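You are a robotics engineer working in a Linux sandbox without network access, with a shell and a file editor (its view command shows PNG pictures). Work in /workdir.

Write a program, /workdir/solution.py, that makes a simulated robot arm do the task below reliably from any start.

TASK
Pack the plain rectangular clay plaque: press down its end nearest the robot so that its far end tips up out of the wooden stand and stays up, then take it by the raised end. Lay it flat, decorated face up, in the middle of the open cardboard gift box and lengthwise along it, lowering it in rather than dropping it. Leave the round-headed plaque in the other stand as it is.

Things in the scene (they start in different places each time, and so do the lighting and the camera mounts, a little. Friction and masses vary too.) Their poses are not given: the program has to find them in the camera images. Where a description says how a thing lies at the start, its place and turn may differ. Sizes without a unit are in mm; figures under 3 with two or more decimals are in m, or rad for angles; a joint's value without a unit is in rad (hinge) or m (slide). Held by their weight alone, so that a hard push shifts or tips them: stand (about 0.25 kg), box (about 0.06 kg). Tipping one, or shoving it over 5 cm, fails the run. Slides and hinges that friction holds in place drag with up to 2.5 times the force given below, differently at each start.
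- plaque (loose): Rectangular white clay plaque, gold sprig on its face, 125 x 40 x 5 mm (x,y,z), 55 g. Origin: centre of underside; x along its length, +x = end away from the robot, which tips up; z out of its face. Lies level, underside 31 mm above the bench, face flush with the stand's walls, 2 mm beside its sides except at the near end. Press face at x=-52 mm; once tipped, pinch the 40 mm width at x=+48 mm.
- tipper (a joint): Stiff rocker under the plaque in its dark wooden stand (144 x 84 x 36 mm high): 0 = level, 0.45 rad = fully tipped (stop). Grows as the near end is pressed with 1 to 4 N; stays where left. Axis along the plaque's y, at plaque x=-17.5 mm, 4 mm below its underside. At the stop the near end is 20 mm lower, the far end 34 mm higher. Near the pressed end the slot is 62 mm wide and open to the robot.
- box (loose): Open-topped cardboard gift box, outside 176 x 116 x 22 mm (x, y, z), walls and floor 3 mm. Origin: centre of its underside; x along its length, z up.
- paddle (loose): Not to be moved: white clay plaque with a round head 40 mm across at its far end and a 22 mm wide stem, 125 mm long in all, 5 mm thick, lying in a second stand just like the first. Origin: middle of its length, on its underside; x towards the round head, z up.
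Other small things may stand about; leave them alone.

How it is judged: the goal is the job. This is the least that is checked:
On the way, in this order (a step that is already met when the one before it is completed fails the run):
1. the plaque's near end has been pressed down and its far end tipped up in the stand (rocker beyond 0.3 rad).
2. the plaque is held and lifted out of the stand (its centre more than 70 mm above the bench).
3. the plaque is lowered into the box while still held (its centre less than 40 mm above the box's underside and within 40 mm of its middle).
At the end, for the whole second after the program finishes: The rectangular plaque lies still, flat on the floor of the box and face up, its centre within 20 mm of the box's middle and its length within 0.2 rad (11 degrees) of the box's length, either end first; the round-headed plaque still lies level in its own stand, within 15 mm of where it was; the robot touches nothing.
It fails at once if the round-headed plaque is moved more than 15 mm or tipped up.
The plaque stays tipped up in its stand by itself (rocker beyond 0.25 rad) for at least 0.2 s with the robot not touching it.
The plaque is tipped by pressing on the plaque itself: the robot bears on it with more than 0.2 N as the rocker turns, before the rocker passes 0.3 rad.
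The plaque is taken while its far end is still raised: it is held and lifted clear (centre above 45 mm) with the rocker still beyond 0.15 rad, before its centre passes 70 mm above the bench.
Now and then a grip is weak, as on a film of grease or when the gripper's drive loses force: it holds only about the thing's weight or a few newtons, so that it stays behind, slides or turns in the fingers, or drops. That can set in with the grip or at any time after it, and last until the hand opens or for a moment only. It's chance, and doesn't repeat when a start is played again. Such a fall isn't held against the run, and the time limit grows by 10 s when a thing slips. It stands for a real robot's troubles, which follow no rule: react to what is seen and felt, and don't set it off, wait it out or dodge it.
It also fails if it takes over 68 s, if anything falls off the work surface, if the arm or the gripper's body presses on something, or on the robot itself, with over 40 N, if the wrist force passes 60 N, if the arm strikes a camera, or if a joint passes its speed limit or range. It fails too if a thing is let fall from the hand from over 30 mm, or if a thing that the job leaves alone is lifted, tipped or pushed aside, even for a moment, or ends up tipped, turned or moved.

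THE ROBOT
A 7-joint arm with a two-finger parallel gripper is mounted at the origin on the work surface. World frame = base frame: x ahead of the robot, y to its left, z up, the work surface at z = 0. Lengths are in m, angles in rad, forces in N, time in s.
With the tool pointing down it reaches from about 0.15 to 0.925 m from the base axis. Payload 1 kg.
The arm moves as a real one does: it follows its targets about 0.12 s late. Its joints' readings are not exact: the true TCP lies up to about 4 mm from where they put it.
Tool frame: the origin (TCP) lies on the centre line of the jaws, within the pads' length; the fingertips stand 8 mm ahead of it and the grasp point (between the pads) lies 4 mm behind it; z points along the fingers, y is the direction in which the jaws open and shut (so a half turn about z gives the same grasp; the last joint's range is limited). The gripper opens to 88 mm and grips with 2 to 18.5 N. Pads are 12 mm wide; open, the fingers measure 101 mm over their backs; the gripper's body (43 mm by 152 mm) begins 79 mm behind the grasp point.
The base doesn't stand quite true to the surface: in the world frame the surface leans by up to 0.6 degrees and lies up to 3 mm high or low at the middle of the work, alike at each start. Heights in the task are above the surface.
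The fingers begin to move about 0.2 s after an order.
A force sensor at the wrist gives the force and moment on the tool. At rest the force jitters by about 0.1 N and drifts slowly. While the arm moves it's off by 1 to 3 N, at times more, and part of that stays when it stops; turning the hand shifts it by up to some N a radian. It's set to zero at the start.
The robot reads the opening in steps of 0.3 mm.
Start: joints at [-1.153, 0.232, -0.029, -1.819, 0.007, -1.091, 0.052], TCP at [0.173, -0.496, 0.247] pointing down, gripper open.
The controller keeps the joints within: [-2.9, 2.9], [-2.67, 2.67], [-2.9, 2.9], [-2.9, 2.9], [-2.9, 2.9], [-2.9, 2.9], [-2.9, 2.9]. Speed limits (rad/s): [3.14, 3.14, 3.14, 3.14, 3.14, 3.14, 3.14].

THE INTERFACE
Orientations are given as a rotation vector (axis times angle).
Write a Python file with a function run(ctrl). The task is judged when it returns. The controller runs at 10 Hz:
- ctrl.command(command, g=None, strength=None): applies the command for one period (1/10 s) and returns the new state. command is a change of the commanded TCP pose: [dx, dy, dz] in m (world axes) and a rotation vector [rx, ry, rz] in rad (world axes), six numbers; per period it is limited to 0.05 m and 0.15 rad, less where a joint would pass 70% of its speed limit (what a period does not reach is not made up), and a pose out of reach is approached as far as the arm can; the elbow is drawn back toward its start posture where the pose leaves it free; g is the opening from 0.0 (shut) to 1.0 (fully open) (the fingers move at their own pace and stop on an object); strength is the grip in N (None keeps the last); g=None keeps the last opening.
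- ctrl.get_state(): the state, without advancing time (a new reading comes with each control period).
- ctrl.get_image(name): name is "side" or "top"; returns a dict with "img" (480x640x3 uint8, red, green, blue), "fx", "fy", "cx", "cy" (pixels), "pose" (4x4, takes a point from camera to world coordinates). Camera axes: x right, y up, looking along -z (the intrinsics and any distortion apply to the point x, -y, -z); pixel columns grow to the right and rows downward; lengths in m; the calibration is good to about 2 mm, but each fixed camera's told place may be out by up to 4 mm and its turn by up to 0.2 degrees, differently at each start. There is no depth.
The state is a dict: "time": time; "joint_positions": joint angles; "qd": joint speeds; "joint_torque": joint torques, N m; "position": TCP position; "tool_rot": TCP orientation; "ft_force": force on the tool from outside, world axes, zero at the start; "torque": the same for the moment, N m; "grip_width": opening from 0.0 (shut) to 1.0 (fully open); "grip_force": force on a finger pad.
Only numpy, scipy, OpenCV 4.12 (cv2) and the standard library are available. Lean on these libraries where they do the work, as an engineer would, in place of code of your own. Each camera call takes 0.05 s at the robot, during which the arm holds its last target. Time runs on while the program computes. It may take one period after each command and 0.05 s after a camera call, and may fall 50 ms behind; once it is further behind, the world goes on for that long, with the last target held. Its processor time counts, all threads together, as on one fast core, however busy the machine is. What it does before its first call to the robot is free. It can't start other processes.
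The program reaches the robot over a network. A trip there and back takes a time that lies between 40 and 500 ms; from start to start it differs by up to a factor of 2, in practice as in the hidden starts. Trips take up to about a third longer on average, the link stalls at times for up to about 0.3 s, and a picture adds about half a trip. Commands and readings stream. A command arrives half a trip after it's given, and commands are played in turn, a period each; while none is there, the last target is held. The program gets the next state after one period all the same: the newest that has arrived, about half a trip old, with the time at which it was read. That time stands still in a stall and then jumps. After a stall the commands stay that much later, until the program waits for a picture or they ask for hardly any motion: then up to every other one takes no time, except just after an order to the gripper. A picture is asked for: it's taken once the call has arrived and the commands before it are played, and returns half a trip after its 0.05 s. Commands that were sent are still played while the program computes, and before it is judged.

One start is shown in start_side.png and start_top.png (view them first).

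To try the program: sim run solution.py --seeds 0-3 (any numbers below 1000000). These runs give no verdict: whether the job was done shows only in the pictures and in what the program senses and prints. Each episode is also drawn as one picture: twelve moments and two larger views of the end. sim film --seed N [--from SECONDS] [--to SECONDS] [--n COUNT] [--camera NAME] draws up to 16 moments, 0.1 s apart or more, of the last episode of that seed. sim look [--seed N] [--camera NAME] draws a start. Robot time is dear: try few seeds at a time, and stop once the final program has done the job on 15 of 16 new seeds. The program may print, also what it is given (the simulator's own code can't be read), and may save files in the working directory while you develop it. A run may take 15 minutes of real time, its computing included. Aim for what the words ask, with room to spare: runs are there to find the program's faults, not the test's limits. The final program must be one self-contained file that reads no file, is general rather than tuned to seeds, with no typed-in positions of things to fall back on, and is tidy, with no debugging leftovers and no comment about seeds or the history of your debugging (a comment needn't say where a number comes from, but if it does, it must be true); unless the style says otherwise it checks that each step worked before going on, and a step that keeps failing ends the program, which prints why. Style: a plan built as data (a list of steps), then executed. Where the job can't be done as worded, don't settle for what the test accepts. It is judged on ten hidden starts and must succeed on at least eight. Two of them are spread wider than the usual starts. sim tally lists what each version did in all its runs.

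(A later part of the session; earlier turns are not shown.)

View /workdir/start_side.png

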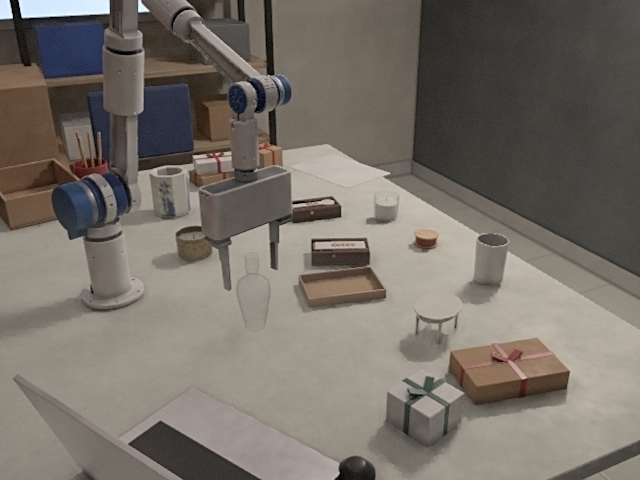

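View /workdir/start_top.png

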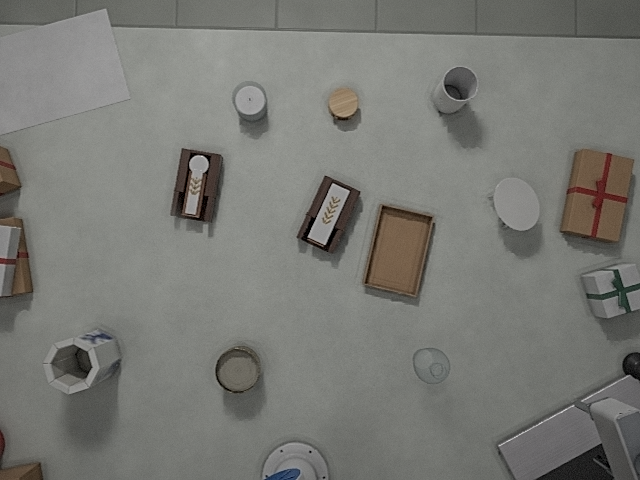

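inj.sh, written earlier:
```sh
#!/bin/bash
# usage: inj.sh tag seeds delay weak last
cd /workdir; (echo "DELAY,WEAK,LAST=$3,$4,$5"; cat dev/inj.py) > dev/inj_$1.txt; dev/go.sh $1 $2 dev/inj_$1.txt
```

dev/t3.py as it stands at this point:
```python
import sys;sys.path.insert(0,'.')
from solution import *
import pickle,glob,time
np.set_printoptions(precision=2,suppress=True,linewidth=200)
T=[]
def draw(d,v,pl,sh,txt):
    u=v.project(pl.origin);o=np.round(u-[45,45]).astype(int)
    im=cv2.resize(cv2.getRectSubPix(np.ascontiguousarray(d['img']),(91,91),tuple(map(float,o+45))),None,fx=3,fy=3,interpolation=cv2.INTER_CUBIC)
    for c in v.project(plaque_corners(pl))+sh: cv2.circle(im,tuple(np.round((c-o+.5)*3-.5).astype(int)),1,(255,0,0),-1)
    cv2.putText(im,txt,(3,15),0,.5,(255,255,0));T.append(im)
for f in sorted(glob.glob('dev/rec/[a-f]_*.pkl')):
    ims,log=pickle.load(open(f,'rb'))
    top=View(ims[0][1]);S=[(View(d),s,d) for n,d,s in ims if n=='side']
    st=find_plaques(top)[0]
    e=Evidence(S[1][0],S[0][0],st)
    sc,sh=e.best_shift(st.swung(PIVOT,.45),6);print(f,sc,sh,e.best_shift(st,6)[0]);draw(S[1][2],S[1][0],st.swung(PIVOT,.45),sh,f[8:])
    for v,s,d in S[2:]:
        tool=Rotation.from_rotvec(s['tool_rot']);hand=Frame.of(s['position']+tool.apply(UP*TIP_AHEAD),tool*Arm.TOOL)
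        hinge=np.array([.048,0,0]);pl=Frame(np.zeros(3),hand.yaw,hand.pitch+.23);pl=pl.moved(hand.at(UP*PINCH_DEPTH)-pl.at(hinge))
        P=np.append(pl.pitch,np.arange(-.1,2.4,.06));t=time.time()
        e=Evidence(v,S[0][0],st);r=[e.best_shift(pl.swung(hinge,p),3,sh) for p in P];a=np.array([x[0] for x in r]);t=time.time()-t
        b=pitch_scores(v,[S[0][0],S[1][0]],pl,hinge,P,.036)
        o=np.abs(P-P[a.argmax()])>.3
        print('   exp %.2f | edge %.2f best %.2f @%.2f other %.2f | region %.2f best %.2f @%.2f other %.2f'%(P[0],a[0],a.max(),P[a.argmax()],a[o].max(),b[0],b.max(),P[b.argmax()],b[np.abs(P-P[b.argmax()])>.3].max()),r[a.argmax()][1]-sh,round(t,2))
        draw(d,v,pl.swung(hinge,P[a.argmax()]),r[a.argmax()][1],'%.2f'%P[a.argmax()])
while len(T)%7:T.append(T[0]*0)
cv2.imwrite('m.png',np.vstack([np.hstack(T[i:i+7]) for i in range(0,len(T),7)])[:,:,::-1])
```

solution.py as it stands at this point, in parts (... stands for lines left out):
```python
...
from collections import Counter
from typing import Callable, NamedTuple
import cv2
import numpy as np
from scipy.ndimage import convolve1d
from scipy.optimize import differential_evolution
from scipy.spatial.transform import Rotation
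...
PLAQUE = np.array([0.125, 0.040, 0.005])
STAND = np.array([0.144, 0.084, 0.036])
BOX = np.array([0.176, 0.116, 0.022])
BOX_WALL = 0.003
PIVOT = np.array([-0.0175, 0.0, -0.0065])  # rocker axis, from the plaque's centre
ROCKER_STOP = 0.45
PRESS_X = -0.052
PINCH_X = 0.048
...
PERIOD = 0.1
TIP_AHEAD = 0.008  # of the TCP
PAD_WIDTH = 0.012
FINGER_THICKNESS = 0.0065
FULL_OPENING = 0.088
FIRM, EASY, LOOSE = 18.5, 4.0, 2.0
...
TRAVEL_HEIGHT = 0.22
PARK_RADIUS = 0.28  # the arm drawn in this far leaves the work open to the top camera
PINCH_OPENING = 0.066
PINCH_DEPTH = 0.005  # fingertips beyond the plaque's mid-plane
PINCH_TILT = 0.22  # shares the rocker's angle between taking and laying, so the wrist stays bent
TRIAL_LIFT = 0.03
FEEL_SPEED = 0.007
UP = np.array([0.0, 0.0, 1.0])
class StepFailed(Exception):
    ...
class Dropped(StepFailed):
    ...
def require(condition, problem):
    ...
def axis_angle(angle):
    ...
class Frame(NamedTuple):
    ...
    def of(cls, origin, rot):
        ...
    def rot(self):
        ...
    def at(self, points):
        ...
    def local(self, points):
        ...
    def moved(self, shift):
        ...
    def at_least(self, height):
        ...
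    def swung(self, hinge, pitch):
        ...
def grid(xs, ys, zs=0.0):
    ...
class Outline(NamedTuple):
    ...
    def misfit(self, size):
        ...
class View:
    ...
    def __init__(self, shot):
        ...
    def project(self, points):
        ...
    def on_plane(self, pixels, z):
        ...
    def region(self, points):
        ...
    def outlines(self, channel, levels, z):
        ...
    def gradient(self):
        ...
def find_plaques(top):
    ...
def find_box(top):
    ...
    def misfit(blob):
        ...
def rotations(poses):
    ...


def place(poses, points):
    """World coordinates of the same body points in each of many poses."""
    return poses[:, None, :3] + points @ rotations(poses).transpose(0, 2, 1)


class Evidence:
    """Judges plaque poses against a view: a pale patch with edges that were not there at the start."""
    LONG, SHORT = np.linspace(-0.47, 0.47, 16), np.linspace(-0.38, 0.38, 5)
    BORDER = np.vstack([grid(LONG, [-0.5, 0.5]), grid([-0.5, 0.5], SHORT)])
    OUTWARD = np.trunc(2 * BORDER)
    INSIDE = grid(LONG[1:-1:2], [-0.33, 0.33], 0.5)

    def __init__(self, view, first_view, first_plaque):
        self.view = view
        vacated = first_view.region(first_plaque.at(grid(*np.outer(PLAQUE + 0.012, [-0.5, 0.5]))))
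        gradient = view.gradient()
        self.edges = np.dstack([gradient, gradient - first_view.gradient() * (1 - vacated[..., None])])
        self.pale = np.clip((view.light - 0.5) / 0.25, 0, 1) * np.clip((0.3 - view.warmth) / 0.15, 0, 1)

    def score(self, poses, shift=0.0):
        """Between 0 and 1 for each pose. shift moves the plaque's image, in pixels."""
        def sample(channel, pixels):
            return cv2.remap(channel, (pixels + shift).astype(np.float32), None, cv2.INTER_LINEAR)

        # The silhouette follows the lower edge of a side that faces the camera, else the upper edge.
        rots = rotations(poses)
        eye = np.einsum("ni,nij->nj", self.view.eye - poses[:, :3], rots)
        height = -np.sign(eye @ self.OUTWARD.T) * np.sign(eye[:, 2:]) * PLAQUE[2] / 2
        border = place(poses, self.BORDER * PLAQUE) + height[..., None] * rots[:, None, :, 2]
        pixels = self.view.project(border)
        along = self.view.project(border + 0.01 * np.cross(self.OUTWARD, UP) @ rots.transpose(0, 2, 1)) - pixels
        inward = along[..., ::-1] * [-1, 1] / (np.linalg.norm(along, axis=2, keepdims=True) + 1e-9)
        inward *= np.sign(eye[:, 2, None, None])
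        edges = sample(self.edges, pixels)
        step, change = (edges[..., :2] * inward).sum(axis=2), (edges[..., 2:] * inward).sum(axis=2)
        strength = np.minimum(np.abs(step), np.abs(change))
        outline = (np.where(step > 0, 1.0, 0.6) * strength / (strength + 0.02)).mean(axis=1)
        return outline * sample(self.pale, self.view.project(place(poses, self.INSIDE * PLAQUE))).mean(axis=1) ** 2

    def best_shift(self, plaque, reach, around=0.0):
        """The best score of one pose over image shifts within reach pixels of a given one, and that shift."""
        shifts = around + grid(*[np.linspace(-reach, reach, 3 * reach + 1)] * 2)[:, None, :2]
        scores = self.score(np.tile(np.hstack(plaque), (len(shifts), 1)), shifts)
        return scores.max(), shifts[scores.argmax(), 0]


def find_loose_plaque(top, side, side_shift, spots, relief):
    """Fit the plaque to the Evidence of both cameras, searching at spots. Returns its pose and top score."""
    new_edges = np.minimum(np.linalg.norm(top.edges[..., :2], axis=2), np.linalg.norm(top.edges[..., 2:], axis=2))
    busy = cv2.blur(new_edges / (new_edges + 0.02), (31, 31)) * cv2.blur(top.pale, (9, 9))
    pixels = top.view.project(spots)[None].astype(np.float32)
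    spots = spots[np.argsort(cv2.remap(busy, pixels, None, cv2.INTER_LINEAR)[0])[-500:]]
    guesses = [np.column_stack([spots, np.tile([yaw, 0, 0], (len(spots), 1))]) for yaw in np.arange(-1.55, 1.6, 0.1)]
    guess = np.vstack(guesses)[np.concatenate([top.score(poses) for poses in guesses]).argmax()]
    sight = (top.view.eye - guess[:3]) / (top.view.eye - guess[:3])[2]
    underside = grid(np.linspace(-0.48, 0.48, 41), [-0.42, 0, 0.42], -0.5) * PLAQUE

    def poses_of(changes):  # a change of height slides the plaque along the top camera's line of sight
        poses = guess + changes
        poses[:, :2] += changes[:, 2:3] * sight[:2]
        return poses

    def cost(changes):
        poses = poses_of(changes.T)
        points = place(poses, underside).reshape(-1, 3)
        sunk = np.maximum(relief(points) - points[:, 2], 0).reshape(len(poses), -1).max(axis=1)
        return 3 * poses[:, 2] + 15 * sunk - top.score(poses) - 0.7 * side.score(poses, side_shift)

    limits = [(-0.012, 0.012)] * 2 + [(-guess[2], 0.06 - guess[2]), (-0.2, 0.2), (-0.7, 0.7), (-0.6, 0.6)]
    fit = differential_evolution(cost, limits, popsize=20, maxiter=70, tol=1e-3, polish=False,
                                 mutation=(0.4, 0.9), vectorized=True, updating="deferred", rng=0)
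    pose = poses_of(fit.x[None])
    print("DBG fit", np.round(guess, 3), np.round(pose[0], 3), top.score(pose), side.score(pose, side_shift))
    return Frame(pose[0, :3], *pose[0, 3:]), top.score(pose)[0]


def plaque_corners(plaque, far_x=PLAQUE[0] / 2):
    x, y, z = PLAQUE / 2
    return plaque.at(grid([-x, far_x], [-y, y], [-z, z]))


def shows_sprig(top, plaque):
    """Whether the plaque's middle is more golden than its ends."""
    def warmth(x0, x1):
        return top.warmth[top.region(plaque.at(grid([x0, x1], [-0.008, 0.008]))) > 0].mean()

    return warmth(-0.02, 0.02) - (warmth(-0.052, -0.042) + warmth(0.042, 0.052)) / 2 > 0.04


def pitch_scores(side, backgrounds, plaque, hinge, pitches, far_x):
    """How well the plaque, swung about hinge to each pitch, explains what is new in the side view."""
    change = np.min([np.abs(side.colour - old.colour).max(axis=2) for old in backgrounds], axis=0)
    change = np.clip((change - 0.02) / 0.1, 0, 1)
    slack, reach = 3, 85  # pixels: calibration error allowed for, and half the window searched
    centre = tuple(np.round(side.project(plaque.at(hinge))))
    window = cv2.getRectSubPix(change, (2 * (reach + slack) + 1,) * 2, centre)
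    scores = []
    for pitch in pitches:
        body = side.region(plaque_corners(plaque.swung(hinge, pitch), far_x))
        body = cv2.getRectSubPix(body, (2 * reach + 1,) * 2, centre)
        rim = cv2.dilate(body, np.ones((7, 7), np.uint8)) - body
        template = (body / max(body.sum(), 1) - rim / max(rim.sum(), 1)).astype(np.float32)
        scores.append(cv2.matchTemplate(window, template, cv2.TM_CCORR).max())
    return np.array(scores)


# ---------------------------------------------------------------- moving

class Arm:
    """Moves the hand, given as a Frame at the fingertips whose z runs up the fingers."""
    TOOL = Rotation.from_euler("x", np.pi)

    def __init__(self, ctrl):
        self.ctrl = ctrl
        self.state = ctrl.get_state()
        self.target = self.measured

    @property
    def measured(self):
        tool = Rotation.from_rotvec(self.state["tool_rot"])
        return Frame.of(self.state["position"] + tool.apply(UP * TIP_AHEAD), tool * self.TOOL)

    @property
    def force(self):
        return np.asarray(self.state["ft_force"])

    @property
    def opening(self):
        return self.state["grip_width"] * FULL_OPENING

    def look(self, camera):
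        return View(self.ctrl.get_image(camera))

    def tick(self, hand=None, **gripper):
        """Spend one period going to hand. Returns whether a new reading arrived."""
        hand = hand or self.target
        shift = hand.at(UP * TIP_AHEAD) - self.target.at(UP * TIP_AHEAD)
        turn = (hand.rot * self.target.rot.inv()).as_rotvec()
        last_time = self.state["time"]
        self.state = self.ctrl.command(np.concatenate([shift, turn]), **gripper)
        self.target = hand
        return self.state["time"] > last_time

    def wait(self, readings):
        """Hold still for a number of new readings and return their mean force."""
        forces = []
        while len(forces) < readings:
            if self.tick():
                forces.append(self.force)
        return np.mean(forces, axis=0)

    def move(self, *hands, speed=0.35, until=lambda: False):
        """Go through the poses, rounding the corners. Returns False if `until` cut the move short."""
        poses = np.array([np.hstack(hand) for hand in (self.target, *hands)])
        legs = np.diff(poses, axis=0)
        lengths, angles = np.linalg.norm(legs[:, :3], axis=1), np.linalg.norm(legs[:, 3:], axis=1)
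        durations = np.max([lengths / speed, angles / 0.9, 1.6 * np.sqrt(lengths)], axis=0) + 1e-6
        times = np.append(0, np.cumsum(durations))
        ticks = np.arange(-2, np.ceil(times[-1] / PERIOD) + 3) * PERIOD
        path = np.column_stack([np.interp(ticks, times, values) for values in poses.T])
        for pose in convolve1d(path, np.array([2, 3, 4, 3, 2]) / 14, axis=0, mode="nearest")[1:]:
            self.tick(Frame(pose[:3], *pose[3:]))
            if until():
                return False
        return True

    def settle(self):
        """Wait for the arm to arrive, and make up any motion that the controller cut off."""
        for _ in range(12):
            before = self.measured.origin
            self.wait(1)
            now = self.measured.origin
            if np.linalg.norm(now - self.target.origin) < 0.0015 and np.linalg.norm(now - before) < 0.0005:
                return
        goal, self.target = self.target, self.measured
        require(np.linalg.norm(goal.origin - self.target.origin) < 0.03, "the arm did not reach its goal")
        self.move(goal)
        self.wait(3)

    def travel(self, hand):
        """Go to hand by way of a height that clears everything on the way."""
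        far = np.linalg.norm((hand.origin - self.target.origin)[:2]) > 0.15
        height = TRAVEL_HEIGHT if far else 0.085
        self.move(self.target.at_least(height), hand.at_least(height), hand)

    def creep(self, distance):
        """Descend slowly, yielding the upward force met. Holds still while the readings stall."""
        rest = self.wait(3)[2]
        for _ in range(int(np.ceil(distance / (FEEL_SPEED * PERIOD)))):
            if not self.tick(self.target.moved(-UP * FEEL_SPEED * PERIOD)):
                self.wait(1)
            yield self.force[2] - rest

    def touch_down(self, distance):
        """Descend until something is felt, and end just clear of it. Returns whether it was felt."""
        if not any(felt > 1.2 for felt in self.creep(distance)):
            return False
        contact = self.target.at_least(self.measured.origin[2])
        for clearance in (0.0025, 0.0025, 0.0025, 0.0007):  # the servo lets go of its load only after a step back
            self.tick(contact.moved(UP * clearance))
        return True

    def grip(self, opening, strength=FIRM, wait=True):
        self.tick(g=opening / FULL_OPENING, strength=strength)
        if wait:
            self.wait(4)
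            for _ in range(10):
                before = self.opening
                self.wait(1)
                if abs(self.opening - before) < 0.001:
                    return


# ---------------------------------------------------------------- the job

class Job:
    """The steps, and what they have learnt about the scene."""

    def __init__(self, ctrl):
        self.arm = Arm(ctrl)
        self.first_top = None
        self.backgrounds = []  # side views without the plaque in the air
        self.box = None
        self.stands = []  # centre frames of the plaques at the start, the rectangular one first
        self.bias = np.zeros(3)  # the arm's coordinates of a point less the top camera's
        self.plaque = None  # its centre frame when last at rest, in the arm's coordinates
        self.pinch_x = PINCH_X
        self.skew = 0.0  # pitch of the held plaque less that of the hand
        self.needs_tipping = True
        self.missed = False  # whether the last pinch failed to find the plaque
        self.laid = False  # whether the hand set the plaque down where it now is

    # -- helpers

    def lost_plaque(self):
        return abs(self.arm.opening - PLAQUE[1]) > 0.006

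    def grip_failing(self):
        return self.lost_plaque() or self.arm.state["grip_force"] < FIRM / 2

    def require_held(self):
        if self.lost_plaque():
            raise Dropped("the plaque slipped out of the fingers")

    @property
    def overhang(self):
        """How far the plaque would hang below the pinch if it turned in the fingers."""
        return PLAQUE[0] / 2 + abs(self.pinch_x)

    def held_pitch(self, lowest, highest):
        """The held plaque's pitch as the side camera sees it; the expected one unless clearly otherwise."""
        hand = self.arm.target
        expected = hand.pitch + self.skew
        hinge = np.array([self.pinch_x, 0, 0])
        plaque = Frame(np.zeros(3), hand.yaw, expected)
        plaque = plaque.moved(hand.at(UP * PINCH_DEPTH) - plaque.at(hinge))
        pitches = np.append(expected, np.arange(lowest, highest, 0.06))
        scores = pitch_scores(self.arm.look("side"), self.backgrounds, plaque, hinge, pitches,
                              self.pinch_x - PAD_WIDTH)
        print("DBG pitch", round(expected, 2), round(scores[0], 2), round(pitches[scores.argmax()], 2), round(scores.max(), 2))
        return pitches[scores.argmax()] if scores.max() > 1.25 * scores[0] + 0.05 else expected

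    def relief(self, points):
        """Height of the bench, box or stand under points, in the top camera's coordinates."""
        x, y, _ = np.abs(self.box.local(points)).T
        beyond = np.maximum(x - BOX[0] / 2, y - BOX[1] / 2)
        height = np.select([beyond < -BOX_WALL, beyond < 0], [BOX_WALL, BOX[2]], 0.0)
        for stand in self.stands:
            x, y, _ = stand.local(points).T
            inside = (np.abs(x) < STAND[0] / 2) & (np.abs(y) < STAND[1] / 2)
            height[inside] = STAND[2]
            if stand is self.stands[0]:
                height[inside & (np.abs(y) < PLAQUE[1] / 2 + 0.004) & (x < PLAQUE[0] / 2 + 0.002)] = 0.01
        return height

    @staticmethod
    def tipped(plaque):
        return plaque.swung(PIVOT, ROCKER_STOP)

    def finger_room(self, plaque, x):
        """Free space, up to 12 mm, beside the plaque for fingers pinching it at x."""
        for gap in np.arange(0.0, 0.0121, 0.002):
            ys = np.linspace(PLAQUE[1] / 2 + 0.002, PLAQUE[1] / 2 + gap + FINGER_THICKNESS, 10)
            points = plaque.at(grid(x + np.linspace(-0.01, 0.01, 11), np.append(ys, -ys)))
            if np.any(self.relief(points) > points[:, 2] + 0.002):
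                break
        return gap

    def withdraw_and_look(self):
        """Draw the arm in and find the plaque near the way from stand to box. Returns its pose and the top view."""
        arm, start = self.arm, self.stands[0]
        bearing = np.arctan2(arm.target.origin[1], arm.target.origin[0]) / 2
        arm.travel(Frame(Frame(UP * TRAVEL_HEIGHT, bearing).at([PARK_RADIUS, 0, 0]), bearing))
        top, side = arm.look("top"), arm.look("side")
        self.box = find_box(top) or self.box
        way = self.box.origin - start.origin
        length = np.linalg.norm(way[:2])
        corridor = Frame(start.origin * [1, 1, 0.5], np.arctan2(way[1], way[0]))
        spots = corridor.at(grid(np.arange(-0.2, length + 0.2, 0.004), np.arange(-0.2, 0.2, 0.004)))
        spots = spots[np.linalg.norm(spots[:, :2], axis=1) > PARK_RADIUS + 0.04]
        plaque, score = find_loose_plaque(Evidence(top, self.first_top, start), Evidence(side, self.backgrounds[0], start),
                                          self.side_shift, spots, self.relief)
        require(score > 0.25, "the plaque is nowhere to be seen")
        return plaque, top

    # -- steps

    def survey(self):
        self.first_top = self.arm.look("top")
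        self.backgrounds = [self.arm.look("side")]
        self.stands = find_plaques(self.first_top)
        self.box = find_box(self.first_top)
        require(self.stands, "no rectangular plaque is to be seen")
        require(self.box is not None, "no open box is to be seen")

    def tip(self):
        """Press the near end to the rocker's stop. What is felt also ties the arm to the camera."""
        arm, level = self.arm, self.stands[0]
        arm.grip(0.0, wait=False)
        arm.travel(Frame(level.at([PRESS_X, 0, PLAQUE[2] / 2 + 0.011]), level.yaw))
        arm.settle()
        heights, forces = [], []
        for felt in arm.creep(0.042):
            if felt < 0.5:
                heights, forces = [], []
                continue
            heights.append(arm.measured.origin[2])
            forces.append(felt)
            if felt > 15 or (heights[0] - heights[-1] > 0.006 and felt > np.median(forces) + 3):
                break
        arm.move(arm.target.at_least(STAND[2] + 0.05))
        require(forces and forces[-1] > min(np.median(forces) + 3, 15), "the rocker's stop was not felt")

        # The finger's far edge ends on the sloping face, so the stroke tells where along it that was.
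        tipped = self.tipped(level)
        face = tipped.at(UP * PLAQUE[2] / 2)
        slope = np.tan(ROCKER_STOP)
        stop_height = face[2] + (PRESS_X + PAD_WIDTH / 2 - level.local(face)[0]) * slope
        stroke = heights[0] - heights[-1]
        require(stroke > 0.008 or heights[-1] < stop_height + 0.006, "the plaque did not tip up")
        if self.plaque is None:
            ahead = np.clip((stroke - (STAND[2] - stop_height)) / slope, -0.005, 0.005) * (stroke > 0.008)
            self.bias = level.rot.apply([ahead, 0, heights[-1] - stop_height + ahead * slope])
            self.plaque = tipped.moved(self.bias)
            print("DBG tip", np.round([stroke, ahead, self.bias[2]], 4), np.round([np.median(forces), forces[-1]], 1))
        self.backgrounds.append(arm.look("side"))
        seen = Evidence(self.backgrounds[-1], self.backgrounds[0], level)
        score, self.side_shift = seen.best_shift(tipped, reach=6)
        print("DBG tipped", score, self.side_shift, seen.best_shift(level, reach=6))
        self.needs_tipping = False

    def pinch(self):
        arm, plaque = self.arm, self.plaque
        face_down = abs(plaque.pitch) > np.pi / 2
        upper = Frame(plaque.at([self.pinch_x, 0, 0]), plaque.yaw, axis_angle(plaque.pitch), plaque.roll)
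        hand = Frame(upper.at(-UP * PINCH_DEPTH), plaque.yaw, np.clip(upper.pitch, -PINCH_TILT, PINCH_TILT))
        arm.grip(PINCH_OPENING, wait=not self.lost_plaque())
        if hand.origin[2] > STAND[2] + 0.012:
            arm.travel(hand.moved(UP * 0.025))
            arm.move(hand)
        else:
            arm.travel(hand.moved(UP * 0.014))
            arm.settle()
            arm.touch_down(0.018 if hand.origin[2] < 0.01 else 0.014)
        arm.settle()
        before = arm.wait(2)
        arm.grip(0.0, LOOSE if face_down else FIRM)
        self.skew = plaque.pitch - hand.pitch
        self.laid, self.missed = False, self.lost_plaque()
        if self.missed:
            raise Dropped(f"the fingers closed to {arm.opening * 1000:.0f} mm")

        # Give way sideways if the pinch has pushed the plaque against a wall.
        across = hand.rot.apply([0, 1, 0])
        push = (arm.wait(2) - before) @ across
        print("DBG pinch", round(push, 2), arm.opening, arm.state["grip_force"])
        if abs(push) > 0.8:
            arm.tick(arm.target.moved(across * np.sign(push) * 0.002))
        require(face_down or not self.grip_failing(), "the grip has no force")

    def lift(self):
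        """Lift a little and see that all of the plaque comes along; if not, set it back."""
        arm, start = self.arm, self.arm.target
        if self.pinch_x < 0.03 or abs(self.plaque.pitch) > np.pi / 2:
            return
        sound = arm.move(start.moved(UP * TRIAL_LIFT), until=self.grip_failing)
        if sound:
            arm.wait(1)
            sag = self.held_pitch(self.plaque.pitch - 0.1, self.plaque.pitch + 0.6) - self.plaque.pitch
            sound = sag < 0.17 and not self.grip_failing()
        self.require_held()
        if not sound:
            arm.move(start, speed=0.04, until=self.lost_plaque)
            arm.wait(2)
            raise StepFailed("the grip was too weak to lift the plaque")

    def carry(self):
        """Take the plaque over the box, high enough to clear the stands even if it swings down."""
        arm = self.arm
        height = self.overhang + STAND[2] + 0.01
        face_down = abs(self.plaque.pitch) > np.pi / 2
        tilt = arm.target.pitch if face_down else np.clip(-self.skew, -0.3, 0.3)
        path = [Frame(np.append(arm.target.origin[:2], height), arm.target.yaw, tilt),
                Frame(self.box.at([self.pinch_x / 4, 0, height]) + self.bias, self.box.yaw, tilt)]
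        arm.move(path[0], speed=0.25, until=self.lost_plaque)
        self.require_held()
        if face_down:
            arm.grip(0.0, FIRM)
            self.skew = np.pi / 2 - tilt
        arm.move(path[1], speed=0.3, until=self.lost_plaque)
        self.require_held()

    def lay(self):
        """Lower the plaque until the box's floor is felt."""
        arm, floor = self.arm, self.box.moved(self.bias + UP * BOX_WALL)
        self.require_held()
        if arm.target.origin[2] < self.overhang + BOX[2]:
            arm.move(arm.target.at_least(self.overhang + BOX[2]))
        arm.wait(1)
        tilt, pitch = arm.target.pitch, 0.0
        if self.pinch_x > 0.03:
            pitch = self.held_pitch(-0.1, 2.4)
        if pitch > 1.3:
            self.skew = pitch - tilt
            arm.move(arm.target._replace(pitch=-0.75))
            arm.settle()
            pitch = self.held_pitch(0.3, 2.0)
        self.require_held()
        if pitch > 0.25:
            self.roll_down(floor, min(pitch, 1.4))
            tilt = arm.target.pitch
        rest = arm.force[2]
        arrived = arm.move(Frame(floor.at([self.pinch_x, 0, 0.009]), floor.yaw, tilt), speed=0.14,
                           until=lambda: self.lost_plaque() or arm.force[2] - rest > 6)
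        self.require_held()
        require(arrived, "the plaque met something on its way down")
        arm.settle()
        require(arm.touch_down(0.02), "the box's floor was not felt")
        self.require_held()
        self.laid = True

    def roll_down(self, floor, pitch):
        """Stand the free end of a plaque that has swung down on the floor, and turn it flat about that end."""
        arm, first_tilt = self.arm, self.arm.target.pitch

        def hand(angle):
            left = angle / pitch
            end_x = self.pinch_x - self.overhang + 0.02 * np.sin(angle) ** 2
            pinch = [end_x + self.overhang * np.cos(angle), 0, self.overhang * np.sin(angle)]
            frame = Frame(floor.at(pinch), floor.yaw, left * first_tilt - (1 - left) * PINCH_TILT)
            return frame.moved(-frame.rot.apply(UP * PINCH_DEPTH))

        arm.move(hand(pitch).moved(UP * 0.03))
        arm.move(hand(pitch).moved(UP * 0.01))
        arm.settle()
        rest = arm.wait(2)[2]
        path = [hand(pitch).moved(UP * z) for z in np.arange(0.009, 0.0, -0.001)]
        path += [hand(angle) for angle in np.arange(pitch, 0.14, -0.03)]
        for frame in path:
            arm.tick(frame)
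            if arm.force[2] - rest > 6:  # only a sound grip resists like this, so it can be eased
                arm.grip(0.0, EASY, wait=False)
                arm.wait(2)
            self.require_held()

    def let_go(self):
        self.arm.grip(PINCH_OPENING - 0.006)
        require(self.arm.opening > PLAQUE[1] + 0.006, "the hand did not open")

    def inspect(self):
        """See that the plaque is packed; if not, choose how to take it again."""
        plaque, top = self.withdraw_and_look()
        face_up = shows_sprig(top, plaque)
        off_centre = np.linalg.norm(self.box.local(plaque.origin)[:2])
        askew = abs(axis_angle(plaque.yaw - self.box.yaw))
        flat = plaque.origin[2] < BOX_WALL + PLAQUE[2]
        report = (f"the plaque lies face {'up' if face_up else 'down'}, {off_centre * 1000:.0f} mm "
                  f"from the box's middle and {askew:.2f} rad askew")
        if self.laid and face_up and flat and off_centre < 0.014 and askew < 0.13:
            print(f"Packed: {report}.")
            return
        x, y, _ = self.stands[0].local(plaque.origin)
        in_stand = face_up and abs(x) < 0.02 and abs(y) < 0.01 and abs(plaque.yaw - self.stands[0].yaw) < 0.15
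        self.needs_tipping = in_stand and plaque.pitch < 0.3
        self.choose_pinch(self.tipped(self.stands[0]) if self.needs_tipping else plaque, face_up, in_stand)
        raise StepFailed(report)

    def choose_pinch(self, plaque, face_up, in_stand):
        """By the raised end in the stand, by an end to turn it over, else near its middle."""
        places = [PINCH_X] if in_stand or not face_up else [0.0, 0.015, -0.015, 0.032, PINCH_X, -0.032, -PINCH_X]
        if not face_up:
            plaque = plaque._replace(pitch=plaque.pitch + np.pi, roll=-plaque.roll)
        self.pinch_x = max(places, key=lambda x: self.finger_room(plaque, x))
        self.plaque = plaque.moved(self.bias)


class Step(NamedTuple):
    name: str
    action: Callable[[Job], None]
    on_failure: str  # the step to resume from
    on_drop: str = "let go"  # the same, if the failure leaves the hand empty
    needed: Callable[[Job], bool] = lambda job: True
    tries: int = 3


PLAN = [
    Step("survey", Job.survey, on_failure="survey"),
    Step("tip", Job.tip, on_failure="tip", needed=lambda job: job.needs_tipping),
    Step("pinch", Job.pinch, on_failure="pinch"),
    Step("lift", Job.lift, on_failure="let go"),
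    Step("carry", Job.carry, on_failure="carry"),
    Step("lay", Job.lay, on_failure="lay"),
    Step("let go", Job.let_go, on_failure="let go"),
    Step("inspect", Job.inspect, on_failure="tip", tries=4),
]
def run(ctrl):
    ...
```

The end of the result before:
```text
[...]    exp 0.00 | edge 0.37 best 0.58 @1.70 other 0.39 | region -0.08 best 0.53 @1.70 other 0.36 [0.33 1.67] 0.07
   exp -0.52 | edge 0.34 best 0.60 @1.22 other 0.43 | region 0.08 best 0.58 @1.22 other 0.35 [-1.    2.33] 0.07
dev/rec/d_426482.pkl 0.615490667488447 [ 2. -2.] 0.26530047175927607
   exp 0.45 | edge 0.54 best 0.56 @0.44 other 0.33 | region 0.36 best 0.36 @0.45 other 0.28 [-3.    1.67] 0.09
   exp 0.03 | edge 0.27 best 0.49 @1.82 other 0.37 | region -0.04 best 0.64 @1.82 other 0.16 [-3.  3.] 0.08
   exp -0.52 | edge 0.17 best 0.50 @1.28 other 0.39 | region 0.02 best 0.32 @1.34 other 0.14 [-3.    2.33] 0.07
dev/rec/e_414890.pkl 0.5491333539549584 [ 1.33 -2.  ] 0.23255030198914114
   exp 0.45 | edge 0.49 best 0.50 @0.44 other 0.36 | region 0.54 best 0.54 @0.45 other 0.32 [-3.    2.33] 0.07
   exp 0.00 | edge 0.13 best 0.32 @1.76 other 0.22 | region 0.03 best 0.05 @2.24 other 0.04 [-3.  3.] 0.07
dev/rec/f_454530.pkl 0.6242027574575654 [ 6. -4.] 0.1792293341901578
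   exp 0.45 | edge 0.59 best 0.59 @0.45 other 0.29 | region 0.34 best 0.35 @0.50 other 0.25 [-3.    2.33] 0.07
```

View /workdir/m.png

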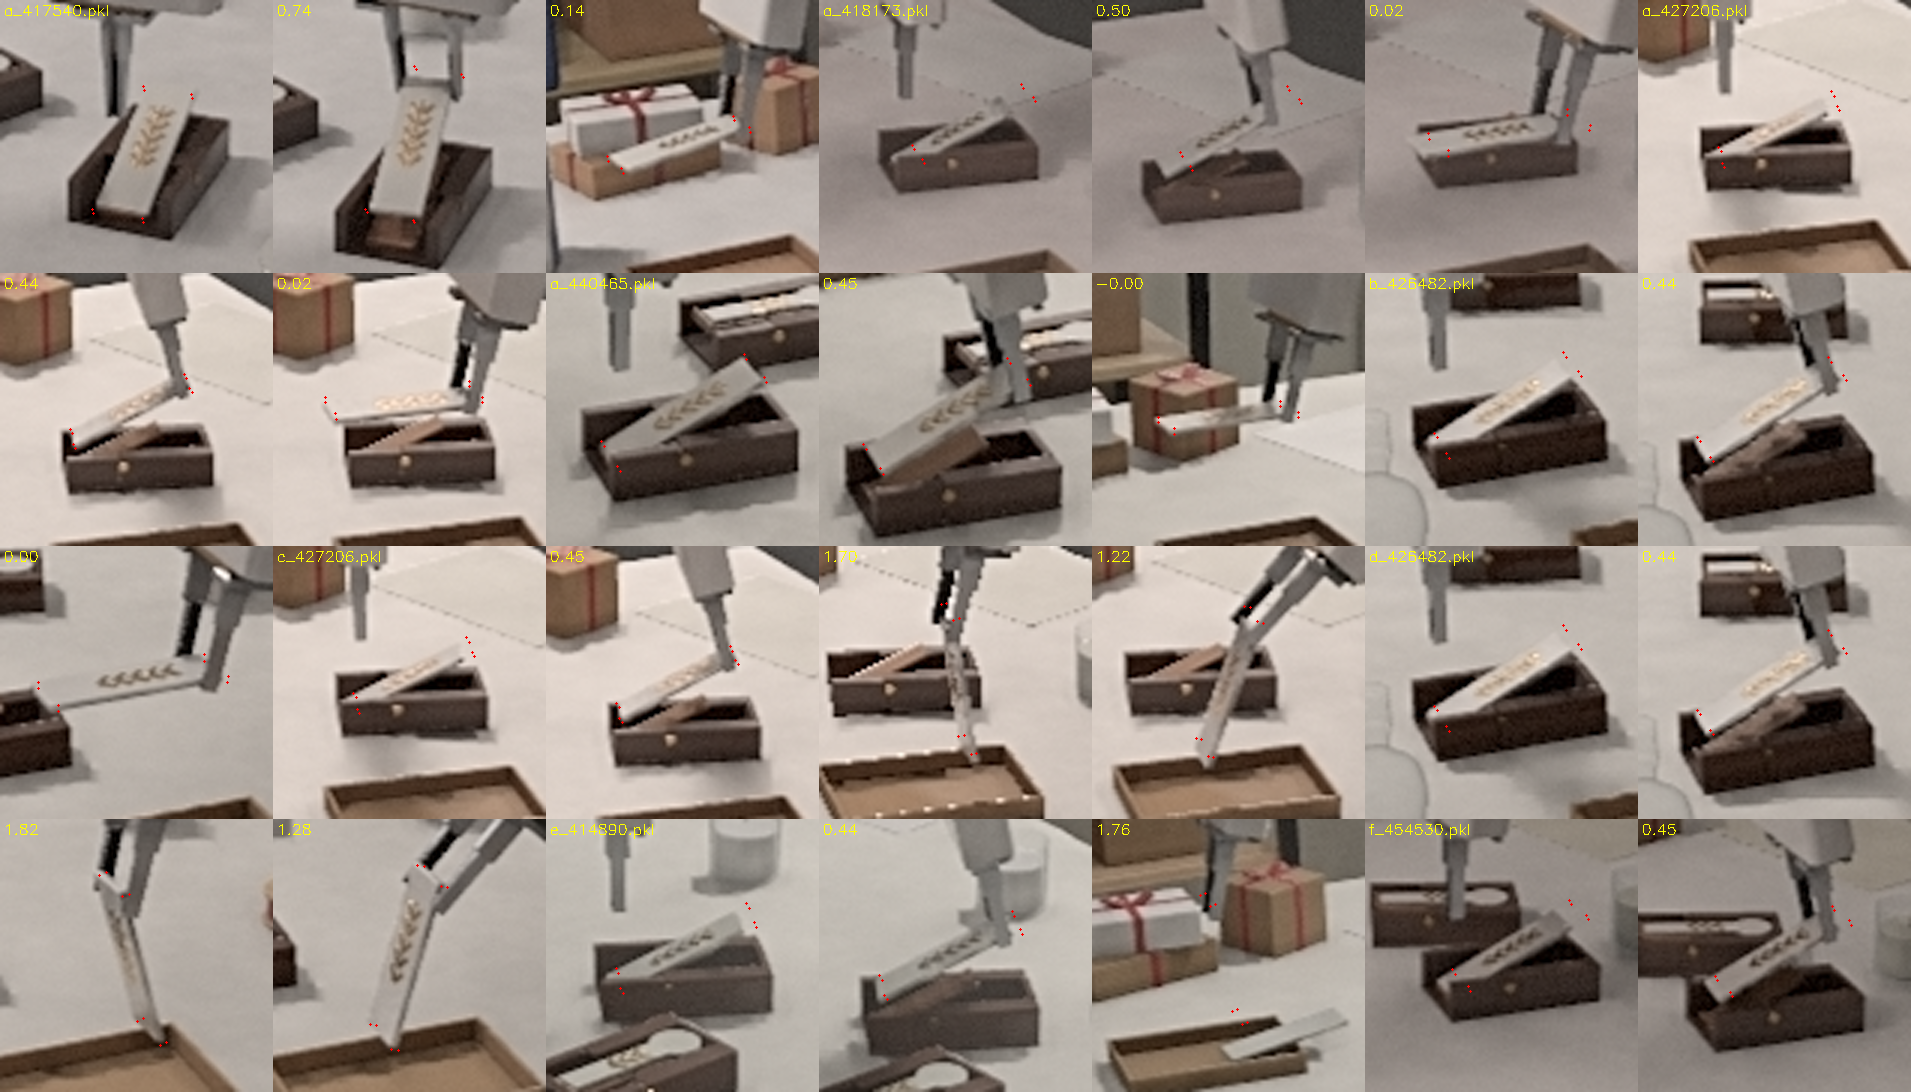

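```bash
cd /workdir; python3 - <<'E'
s=open('solution.py').read()
def rep(a,b):
    global s
    assert s.count(a)==1,(s.count(a),a)
    s=s.replace(a,b)
def between(a,b,new):
    global s
    i=s.index(a);j=s.index(b,i);s=s[:i]+new+s[j:]
between("class Evidence:","def find_loose_plaque(",'''class Evidence:
    """Judges poses of the plaque against a view: a pale, sharp-edged patch that earlier views lack."""
    LONG, SHORT = np.linspace(-0.47, 0.47, 16), np.linspace(-0.38, 0.38, 5)
    BORDER = np.vstack([grid(LONG, [-0.5, 0.5]), grid([-0.5, 0.5], SHORT)])
    OUTWARD = np.trunc(2 * BORDER)
    FACE = grid(LONG[1:-1], [-0.36, 0.0, 0.36], 0.5)

    def __init__(self, view, earlier, first_plaque, shift=0.0):
        """shift is how many pixels this camera's picture lies off from where the top camera puts things."""
        self.view, self.shift = view, shift
        vacated = view.region(first_plaque.at(grid(*np.outer(PLAQUE + 0.016, [-0.5, 0.5]))))
        gradient = view.gradient()
        self.edges = np.dstack([gradient, gradient - earlier[0].gradient() * (1 - vacated[..., None])])
        self.pale = np.clip((view.light - 0.45) / 0.25, 0, 1) * np.clip((0.35 - view.warmth) / 0.15, 0, 1)
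        change = np.min([np.abs(view.colour - old.colour).max(axis=2) for old in earlier], axis=0)
        self.fresh = self.pale * np.clip((change - 0.02) / 0.08 + 2 * vacated, 0, 1)

    def score(self, poses, nudges=0.0):
        """Up to 1 for each pose; nudges move its image by some pixels more."""
        def sample(channel, pixels):
            return cv2.remap(channel, (pixels + self.shift + nudges).astype(np.float32), None, cv2.INTER_LINEAR)

        # The silhouette follows the lower edge of a side that faces the camera, else the upper edge.
        rots = rotations(poses)
        eye = np.einsum("ni,nij->nj", self.view.eye - poses[:, :3], rots)
        facing = np.sign(eye[:, 2:, None])
        height = -np.sign(eye @ self.OUTWARD.T)[..., None] * facing * PLAQUE[2] / 2
        border = place(poses, self.BORDER * PLAQUE) + height * rots[:, None, :, 2]
        rim = self.view.project(border)
        along = self.view.project(border + 0.01 * np.cross(self.OUTWARD, UP) @ rots.transpose(0, 2, 1)) - rim
        inward = facing * along[..., ::-1] * [-1, 1] / (np.linalg.norm(along, axis=2, keepdims=True) + 1e-9)
        face = self.view.project(place(poses, self.FACE * PLAQUE))

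        edges = sample(self.edges, rim)
        step, new_step = (edges[..., :2] * inward).sum(axis=2), (edges[..., 2:] * inward).sum(axis=2)
        strength = np.minimum(np.abs(step), np.abs(new_step))
        outline = (np.where(step > 0, 1.0, 0.6) * strength / (strength + 0.02)).mean(axis=1)
        patch = sample(self.fresh, face).mean(axis=1) - sample(self.fresh, rim - 2.5 * inward).mean(axis=1)
        return 0.7 * outline * sample(self.pale, face).mean(axis=1) ** 2 + 0.3 * patch

    def best_nearby(self, plaque, reach):
        """The best score of one pose with its image nudged by up to reach pixels, and that nudge."""
        nudges = grid(*[np.linspace(-reach, reach, 4 * reach + 1)] * 2)[:, None, :2]
        scores = self.score(np.tile(np.hstack(plaque), (len(nudges), 1)), nudges)
        return scores.max(), nudges[scores.argmax(), 0]


''')
rep("def find_loose_plaque(top, side, side_shift, spots","def find_loose_plaque(top, side, spots")
rep("side.score(poses, side_shift)","side.score(poses)")
rep("side.score(pose, side_shift)","side.score(pose)")
between("def plaque_corners(","def shows_sprig(","")
between("def pitch_scores(","# ---------------------------------------------------------------- moving","")
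between("    def held_pitch(","    def relief(",'''    def side_evidence(self):
        return Evidence(self.arm.look("side"), self.side_views, self.stands[0], self.side_shift)

    def held_pitch(self, lowest, highest):
        """The held plaque's pitch as the side camera sees it; the expected one unless clearly otherwise."""
        hand, hinge = self.arm.target, np.array([self.pinch_x, 0, 0])
        plaque = Frame(np.zeros(3), hand.yaw, hand.pitch + self.skew)
        plaque = plaque.moved(hand.at(UP * PINCH_DEPTH) - self.bias - plaque.at(hinge))
        pitches = np.append(plaque.pitch, np.arange(lowest, highest, 0.07))
        seen = self.side_evidence()
        scores = np.array([seen.best_nearby(plaque.swung(hinge, pitch), reach=2)[0] for pitch in pitches])
        print("DBG pitch", round(pitches[0], 2), round(scores[0], 2), round(pitches[scores.argmax()], 2), round(scores.max(), 2))
        return pitches[scores.argmax()] if scores.max() > 1.15 * scores[0] + 0.03 else pitches[0]

''')
rep("self.backgrounds = []  # side views without the plaque in the air","self.side_views = []  # from before the plaque was moved\n        self.side_shift = 0.0")
rep('self.backgrounds = [self.arm.look("side")]','self.side_views = [self.arm.look("side")]')
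rep('''        top, side = arm.look("top"), arm.look("side")
''','''        top = arm.look("top")
''')
between("        plaque, score = find_loose","        require(score >",'''        plaque, score = find_loose_plaque(Evidence(top, [self.first_top], start), self.side_evidence(), spots, self.relief)
''')
rep('''        arm.settle()
        heights, forces = [], []
''','''        arm.settle()
        if self.plaque is None:
            seen = self.side_evidence()
            _, self.side_shift = seen.best_nearby(level, reach=6)
            print("DBG shift", _, self.side_shift)
            self.side_views.append(seen.view)
            self.plaque = self.tipped(level)
        heights, forces = [], []
''')
between("        # The finger's far edge ends","    def pinch(",'''        tipped, seen = self.tipped(level), self.side_evidence()
        print("DBG tipped", seen.best_nearby(tipped, 2), seen.best_nearby(level, 2))
        require(seen.best_nearby(tipped, reach=2)[0] > seen.best_nearby(level, reach=2)[0], "the plaque is not up")

        # The finger's far edge ends on the sloping face, so the stroke tells where along it that was.
        face = tipped.at(UP * PLAQUE[2] / 2)
        slope = np.tan(ROCKER_STOP)
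        stop_height = face[2] + (PRESS_X + PAD_WIDTH / 2 - level.local(face)[0]) * slope
        stroke = heights[0] - heights[-1]
        ahead = np.clip((stroke - (STAND[2] - stop_height)) / slope, -0.005, 0.005) if stroke > 0.009 else 0.0
        self.bias = level.rot.apply([ahead, 0, heights[-1] - stop_height + ahead * slope])
        self.plaque = tipped.moved(self.bias)
        print("DBG tip", np.round([stroke, ahead, self.bias[2]], 4), np.round([np.median(forces), forces[-1]], 1))
        self.needs_tipping = False

''')
rep('''        if self.plaque is None:
            seen''','''        if len(self.side_views) == 1:
            seen''')
rep("            self.plaque = self.tipped(level)\n","")
rep("        self.missed = False  # whether the last pinch failed to find the plaque\n","")
rep('''        self.laid, self.missed = False, self.lost_plaque()
        if self.missed:''','''        self.laid = False
        if self.lost_plaque():''')
# the search for the plaque is a step of its own, so that nothing moves on a pose that was not seen
rep('''        plaque, top = self.withdraw_and_look()
        face_up = shows_sprig(top, plaque)
''','''        plaque, face_up = self.seen
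''')
i=s.index("    def withdraw_and_look(");j=s.index("    # -- steps")
body=s[i:j];s=s[:i]+s[j:]
body=body.replace("withdraw_and_look","look").replace(" Returns its pose and the top view.","").replace("        return plaque, top\n","        self.seen = plaque, shows_sprig(top, plaque)\n")
rep("    def inspect(",body+"    def inspect(")
rep("        self.needs_tipping = True\n","        self.seen = None  # its frame in the top camera's coordinates at the last look, and whether face up\n        self.needs_tipping = True\n")
rep('''    Step("inspect"''','''    Step("look", Job.look, on_failure="look"),
    Step("inspect"''')
open('solution.py','w').write(s)
E
cat > dev/t3.py <<'E'
import sys;sys.path.insert(0,'.')
from solution import *
import pickle,glob,time
np.set_printoptions(precision=2,suppress=True,linewidth=200)
for f in sorted(glob.glob('dev/rec/[a-f]_*.pkl')):
    ims,log=pickle.load(open(f,'rb'))
    top=View(ims[0][1]);S=[(View(d),s,d) for n,d,s in ims if n=='side']
    st=find_plaques(top)[0]
    sc,sh=Evidence(S[0][0],[S[0][0]],st).best_nearby(st,6)
    e=Evidence(S[1][0],[S[0][0]],st,sh)
    print(f,round(sc,2),sh,e.best_nearby(st.swung(PIVOT,.45),2),e.best_nearby(st,2))
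    for v,s,d in S[2:]:
        tool=Rotation.from_rotvec(s['tool_rot']);hand=Frame.of(s['position']+tool.apply(UP*TIP_AHEAD),tool*Arm.TOOL)
        hinge=np.array([.048,0,0]);pl=Frame(np.zeros(3),hand.yaw,hand.pitch+.23);pl=pl.moved(hand.at(UP*PINCH_DEPTH)-pl.at(hinge))
        P=np.append(pl.pitch,np.arange(-.1,2.4,.07));t=time.time()
        e=Evidence(v,[S[0][0],S[1][0]],st,sh);r=[e.best_nearby(pl.swung(hinge,p),2) for p in P];a=np.array([x[0] for x in r]);t=time.time()-t
        o=np.abs(P-P[a.argmax()])>.3
        print('   exp %.2f | %.2f best %.2f @%.2f other %.2f'%(P[0],a[0],a.max(),P[a.argmax()],a[o].max()),r[a.argmax()][1],round(t,2))
E
python3 dev/t3.py; dev/inj.sh g 7 3.7 2 99 0.1 & dev/inj.sh h 6 1.9 2 99 0.1 & dev/inj.sh i 8 2.6 2 99 0.1; wait
```

```text
dev/rec/a_417540.pkl 0.9 [3.  3.5] (np.float64(0.7716821906296474), array([-0.5,  1.5])) (np.float64(0.4983293098746565), array([-1. ,  0.5]))
   exp 0.45 | 0.53 best 0.66 @0.81 other 0.55 [-2. -2.] 0.09
   exp -0.00 | 0.59 best 0.69 @0.11 other 0.28 [-2.  -1.5] 0.09
dev/rec/a_418173.pkl 0.78 [-2.  0.] (np.float64(0.5242098211986916), array([0., 0.])) (np.float64(0.15739336902567308), array([-2.,  2.]))
   exp 0.45 | 0.57 best 0.57 @0.46 other 0.37 [0.  1.5] 0.09
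   exp 0.00 | 0.71 best 0.71 @0.00 other 0.18 [-2.   0.5] 0.1
dev/rec/a_427206.pkl 0.52 [-2. -2.] (np.float64(0.6259957206848605), array([1. , 0.5])) (np.float64(0.11520821329905521), array([0., 2.]))
   exp 0.45 | 0.63 best 0.64 @0.46 other 0.44 [-0.5  2. ] 0.1
   exp 0.00 | 0.36 best 0.46 @0.11 other 0.40 [2.  0.5] 0.11
dev/rec/a_440465.pkl 0.66 [0.  3.5] (np.float64(0.7757025856496192), array([ 0., -2.])) (np.float64(0.2214150458372104), array([-1.5,  1. ]))
   exp 0.45 | 0.68 best 0.68 @0.45 other 0.36 [-2.  -1.5] 0.09
   exp -0.00 | 0.74 best 0.74 @-0.00 other 0.34 [-1.5 -1.5] 0.1
dev/rec/b_426482.pkl 0.75 [ 5.5 -0.5] (np.float64(0.6512438972442911), array([-2., -2.])) (np.float64(0.1312574207351767), array([-1.5, -0.5]))
   exp 0.45 | 0.36 best 0.37 @0.53 other 0.28 [-2.  1.] 0.1
   exp 0.00 | 0.40 best 0.40 @0.04 other 0.28 [ 1. -1.] 0.1
dev/rec/c_427206.pkl 0.52 [-2. -2.] (np.float64(0.6120083397630138), array([1. , 0.5])) (np.float64(0.11252112789731003), array([-0.5,  2. ]))
   exp 0.45 | 0.66 best 0.67 @0.46 other 0.43 [-0.5  2. ] 0.1
   exp 0.00 | 0.18 best 0.52 @1.79 other 0.34 [1.5 2. ] 0.1
   exp -0.52 | 0.20 best 0.59 @1.23 other 0.33 [2. 2.] 0.1
dev/rec/d_426482.pkl 0.75 [ 5.5 -0.5] (np.float64(0.6498766034101326), array([-2., -2.])) (np.float64(0.13150703443404932), array([-1.5, -0.5]))
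   exp 0.45 | 0.36 best 0.38 @0.53 other 0.28 [-2.   0.5] 0.09
   exp 0.03 | 0.13 best 0.45 @1.72 other 0.27 [-2.  2.] 0.1
   exp -0.52 | 0.14 best 0.34 @1.16 other 0.22 [-2.  -0.5] 0.1
dev/rec/e_414890.pkl 0.73 [-2.5 -0.5] (np.float64(0.6772032095273932), array([0. , 0.5])) (np.float64(0.19012625385247375), array([0., 2.]))
   exp 0.45 | 0.64 best 0.64 @0.45 other 0.41 [-1.5  1.5] 0.1
   exp 0.00 | 0.13 best 0.28 @1.79 other 0.20 [0. 2.] 0.1
dev/rec/f_454530.pkl 0.88 [-1. -1.] (np.float64(0.6424305229893781), array([0., 1.])) (np.float64(0.22343695819158202), array([-0.5,  0. ]))
   exp 0.45 | 0.75 best 0.75 @0.45 other 0.41 [0. 2.] 0.1
seed 8: stopped at 41.03 s: the force at the wrist passed 60 N (41.03 s, 1.47 s of it while the program computed)
  peaks (forces smoothed over 0.04 s; joint_speed as a share of its limit): {'wrist_N': 60.4, 'joint_speed': 0.43}
  printed:
    DBG survey 0.0
    DBG tip 0.0
    DBG shift 0.7731617000278155 [-2.  3.]
    DBG tipped (np.float64(0.8400348749014604), array([1., 0.])) (np.float64(0.39593879349586947), array([-1.5,  2. ]))
    DBG tip [0.0152 0.005  0.0005] [3.9 7.4]
    DBG pinch 9.9
    DBG pinch 0.33 0.03957303676804358 18.377027402384556
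    DBG lift 13.2
    DBG pitch 0.45 0.7 0.49 0.7
    DBG carry 14.0
    INJECT 15.5 [0.541 0.331 0.165]
    16.2 s, step 'carry' failed: the plaque slipped out of the fingers.
    DBG let go 16.2
    DBG look 17.0
    DBG fit [0.531 0.251 0.017 0.55  0.    0.   ] [0.526 0.25  0.    0.536 0.    0.001] [0.41794319] [0.52785916]
    DBG inspect 18.6
    18.6 s, step 'inspect' failed: the plaque lies face down, 388 mm from the box's middle and 0.66 rad askew.
    DBG tip 18.6
    DBG pinch 18.6
    24.7 s, step 'pinch' failed: the fingers closed to 14 mm.
    DBG let go 24.7
    DBG look 25.5
    DBG fit [0.547 0.253 0.017 0.65  0.    0.   ] [ 0.544  0.252  0.01   0.604  0.    -0.591] [0.53098115] [0.47341996]
    DBG inspect 27.5
    27.5 s, step 'inspect' failed: the plaque lies face down, 394 mm from the box's middle and 0.73 rad askew.
    DBG tip 27.5
    DBG pinch 27.5
    35.1 s, step 'pinch' failed: the fingers closed to 13 mm.
    DBG let go 35.1
    DBG look 35.9
    DBG fit [0.554 0.244 0.017 0.65  0.    0.   ] [ 0.544  0.238  0.004  0.607 -0.    -0.067] [0.42240787] [0.50230693]
    DBG inspect 38.0
    38.0 s, step 'inspect' failed: the plaque lies face down, 380 mm from the box's middle and 0.73 rad askew.
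    DBG tip 38.0
    DBG pinch 38.0
seed 8 drawn, picture: /workdir/pics/film_13_8.png
1 run
seed 7: ran (56.05 s, 1.74 s of it while the program computed)
  peaks (forces smoothed over 0.04 s; joint_speed as a share of its limit): {'wrist_N': 11.41, 'joint_speed': 0.42}
  printed:
    DBG survey 0.0
    DBG tip 0.0
    DBG shift 0.7423002124108778 [-2.5 -0.5]
    DBG tipped (np.float64(0.6866786748885909), array([0. , 0.5])) (np.float64(0.19036477075870023), array([0., 2.]))
    DBG tip [ 0.0149  0.0043 -0.0005] [2.4 6.7]
    DBG pinch 9.1
    DBG pinch 0.61 0.03957303676804358 18.368339893058874
    DBG lift 12.6
    DBG pitch 0.45 0.64 0.42 0.64
    DBG carry 13.4
    INJECT 16.1 [0.492 0.206 0.165]
    DBG lay 16.6
    DBG pitch 0.0 0.16 1.86 0.28
    DBG pitch 1.34 0.15 1.77 0.31
    18.3 s, step 'lay' failed: the plaque slipped out of the fingers.
    DBG let go 18.3
    DBG look 19.3
    DBG fit [0.484 0.331 0.017 0.15  0.    0.   ] [ 0.481  0.328  0.022  0.05   0.232 -0.167] [0.71732212] [0.7263592]
    DBG inspect 21.1
    21.1 s, step 'inspect' failed: the plaque lies face down, 68 mm from the box's middle and 0.16 rad askew.
    DBG tip 21.1
    DBG pinch 21.1
    DBG pinch 0.19 0.04057067635043123 1.9800883196876384
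    DBG lift 28.8
    DBG carry 28.8
    29.8 s, step 'carry' failed: the plaque slipped out of the fingers.
    DBG let go 29.8
    DBG look 30.6
    DBG fit [ 0.474  0.265  0.017 -1.05   0.     0.   ] [ 0.474  0.265  0.025 -1.029 -0.232  0.141] [0.71919729] [0.6633013]
    DBG inspect 32.3
    32.3 s, step 'inspect' failed: the plaque lies face up, 88 mm from the box's middle and 0.92 rad askew.
    DBG tip 32.3
    DBG pinch 32.3
    39.9 s, step 'pinch' failed: the fingers closed to 26 mm.
    DBG let go 39.9
    DBG look 40.5
    DBG fit [ 0.458  0.253  0.017 -1.15   0.     0.   ] [ 0.458  0.251  0.022 -1.115 -0.191  0.09 ] [0.69820827] [0.70384475]
    DBG inspect 43.1
    43.1 s, step 'inspect' failed: the plaque lies face up, 93 mm from the box's middle and 0.93 rad askew.
    DBG tip 43.1
    DBG pinch 43.1
    50.7 s, step 'pinch' failed: the fingers closed to 28 mm.
    DBG let go 50.7
    DBG look 51.4
    DBG fit [ 0.443  0.242  0.017 -0.75   0.     0.   ] [ 0.44   0.24   0.02  -0.774 -0.109  0.217] [0.58810275] [0.64042119]
    DBG inspect 54.1
    54.1 s, step 'inspect' failed: the plaque lies face up, 100 mm from the box's middle and 0.46 rad askew.
    Giving up: step 'inspect' failed 4 times.
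    rec 414890
seed 7 drawn, picture: /workdir/pics/film_12_7.png
1 run
seed 6: ran (67.8 s, 1.7 s of it while the program computed)
  peaks (forces smoothed over 0.04 s; joint_speed as a share of its limit): {'wrist_N': 10.08, 'joint_speed': 0.42}
  printed:
    DBG survey 0.0
    DBG tip 0.0
    DBG shift 0.7271425548344268 [-1.5 -0.5]
    DBG tipped (np.float64(0.680332295716096), array([0.5, 0.5])) (np.float64(0.22316576919568779), array([-1., -1.]))
    DBG tip [ 0.0162  0.005  -0.001 ] [2.4 8.4]
    DBG pinch 9.5
    DBG pinch 0.35 0.03957303676804358 18.356571607582737
    DBG lift 12.8
    DBG pitch 0.45 0.75 0.45 0.75
    DBG carry 13.6
    INJECT 14.4 [0.594 0.089 0.128]
    15.1 s, step 'carry' failed: the plaque slipped out of the fingers.
    DBG let go 15.1
    DBG look 15.9
    DBG fit [0.584 0.087 0.017 0.15  0.    0.   ] [ 0.582  0.084  0.049  0.179 -0.183 -0.04 ] [0.78435353] [0.73255383]
    DBG inspect 17.7
    17.7 s, step 'inspect' failed: the plaque lies face up, 356 mm from the box's middle and 0.00 rad askew.
    DBG tip 17.7
    DBG pinch 17.7
    DBG pinch -0.06 0.03957303676804358 18.3945998580748
    DBG lift 24.4
    DBG carry 24.4
    DBG lay 26.9
    DBG let go 30.7
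    DBG look 31.3
    DBG fit [ 0.669 -0.264  0.017  0.15   0.     0.   ] [ 0.669 -0.265  0.009  0.149 -0.002 -0.089] [0.88258452] [0.84678785]
    DBG inspect 33.8
    33.8 s, step 'inspect' failed: the plaque lies face up, 6 mm from the box's middle and 0.03 rad askew.
    DBG tip 33.8
    DBG pinch 33.8
    DBG pinch 0.23 0.038907943713118474 18.496523851235338
    DBG lift 41.5
    DBG carry 41.5
    DBG lay 43.1
    DBG let go 46.8
    DBG look 47.5
    DBG fit [ 0.66  -0.262  0.017  0.15   0.     0.   ] [ 0.664 -0.266  0.009  0.179  0.001 -0.1  ] [0.87268321] [0.85046076]
    DBG inspect 50.0
    50.0 s, step 'inspect' failed: the plaque lies face up, 4 mm from the box's middle and 0.01 rad askew.
    DBG tip 50.0
    DBG pinch 50.0
    DBG pinch 0.27 0.038907943713118474 18.499372013616266
    DBG lift 57.6
    DBG carry 57.6
    DBG lay 59.2
    DBG let go 62.8
    DBG look 63.4
    DBG fit [ 0.665 -0.265  0.017  0.15   0.     0.   ] [ 0.665 -0.266  0.009  0.183  0.005 -0.112] [0.88166014] [0.85039844]
    DBG inspect 65.9
    65.9 s, step 'inspect' failed: the plaque lies face up, 4 mm from the box's middle and 0.01 rad askew.
    Giving up: step 'inspect' failed 4 times.
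    rec 454530
seed 6 drawn, picture: /workdir/pics/film_14_6.png
1 run
```

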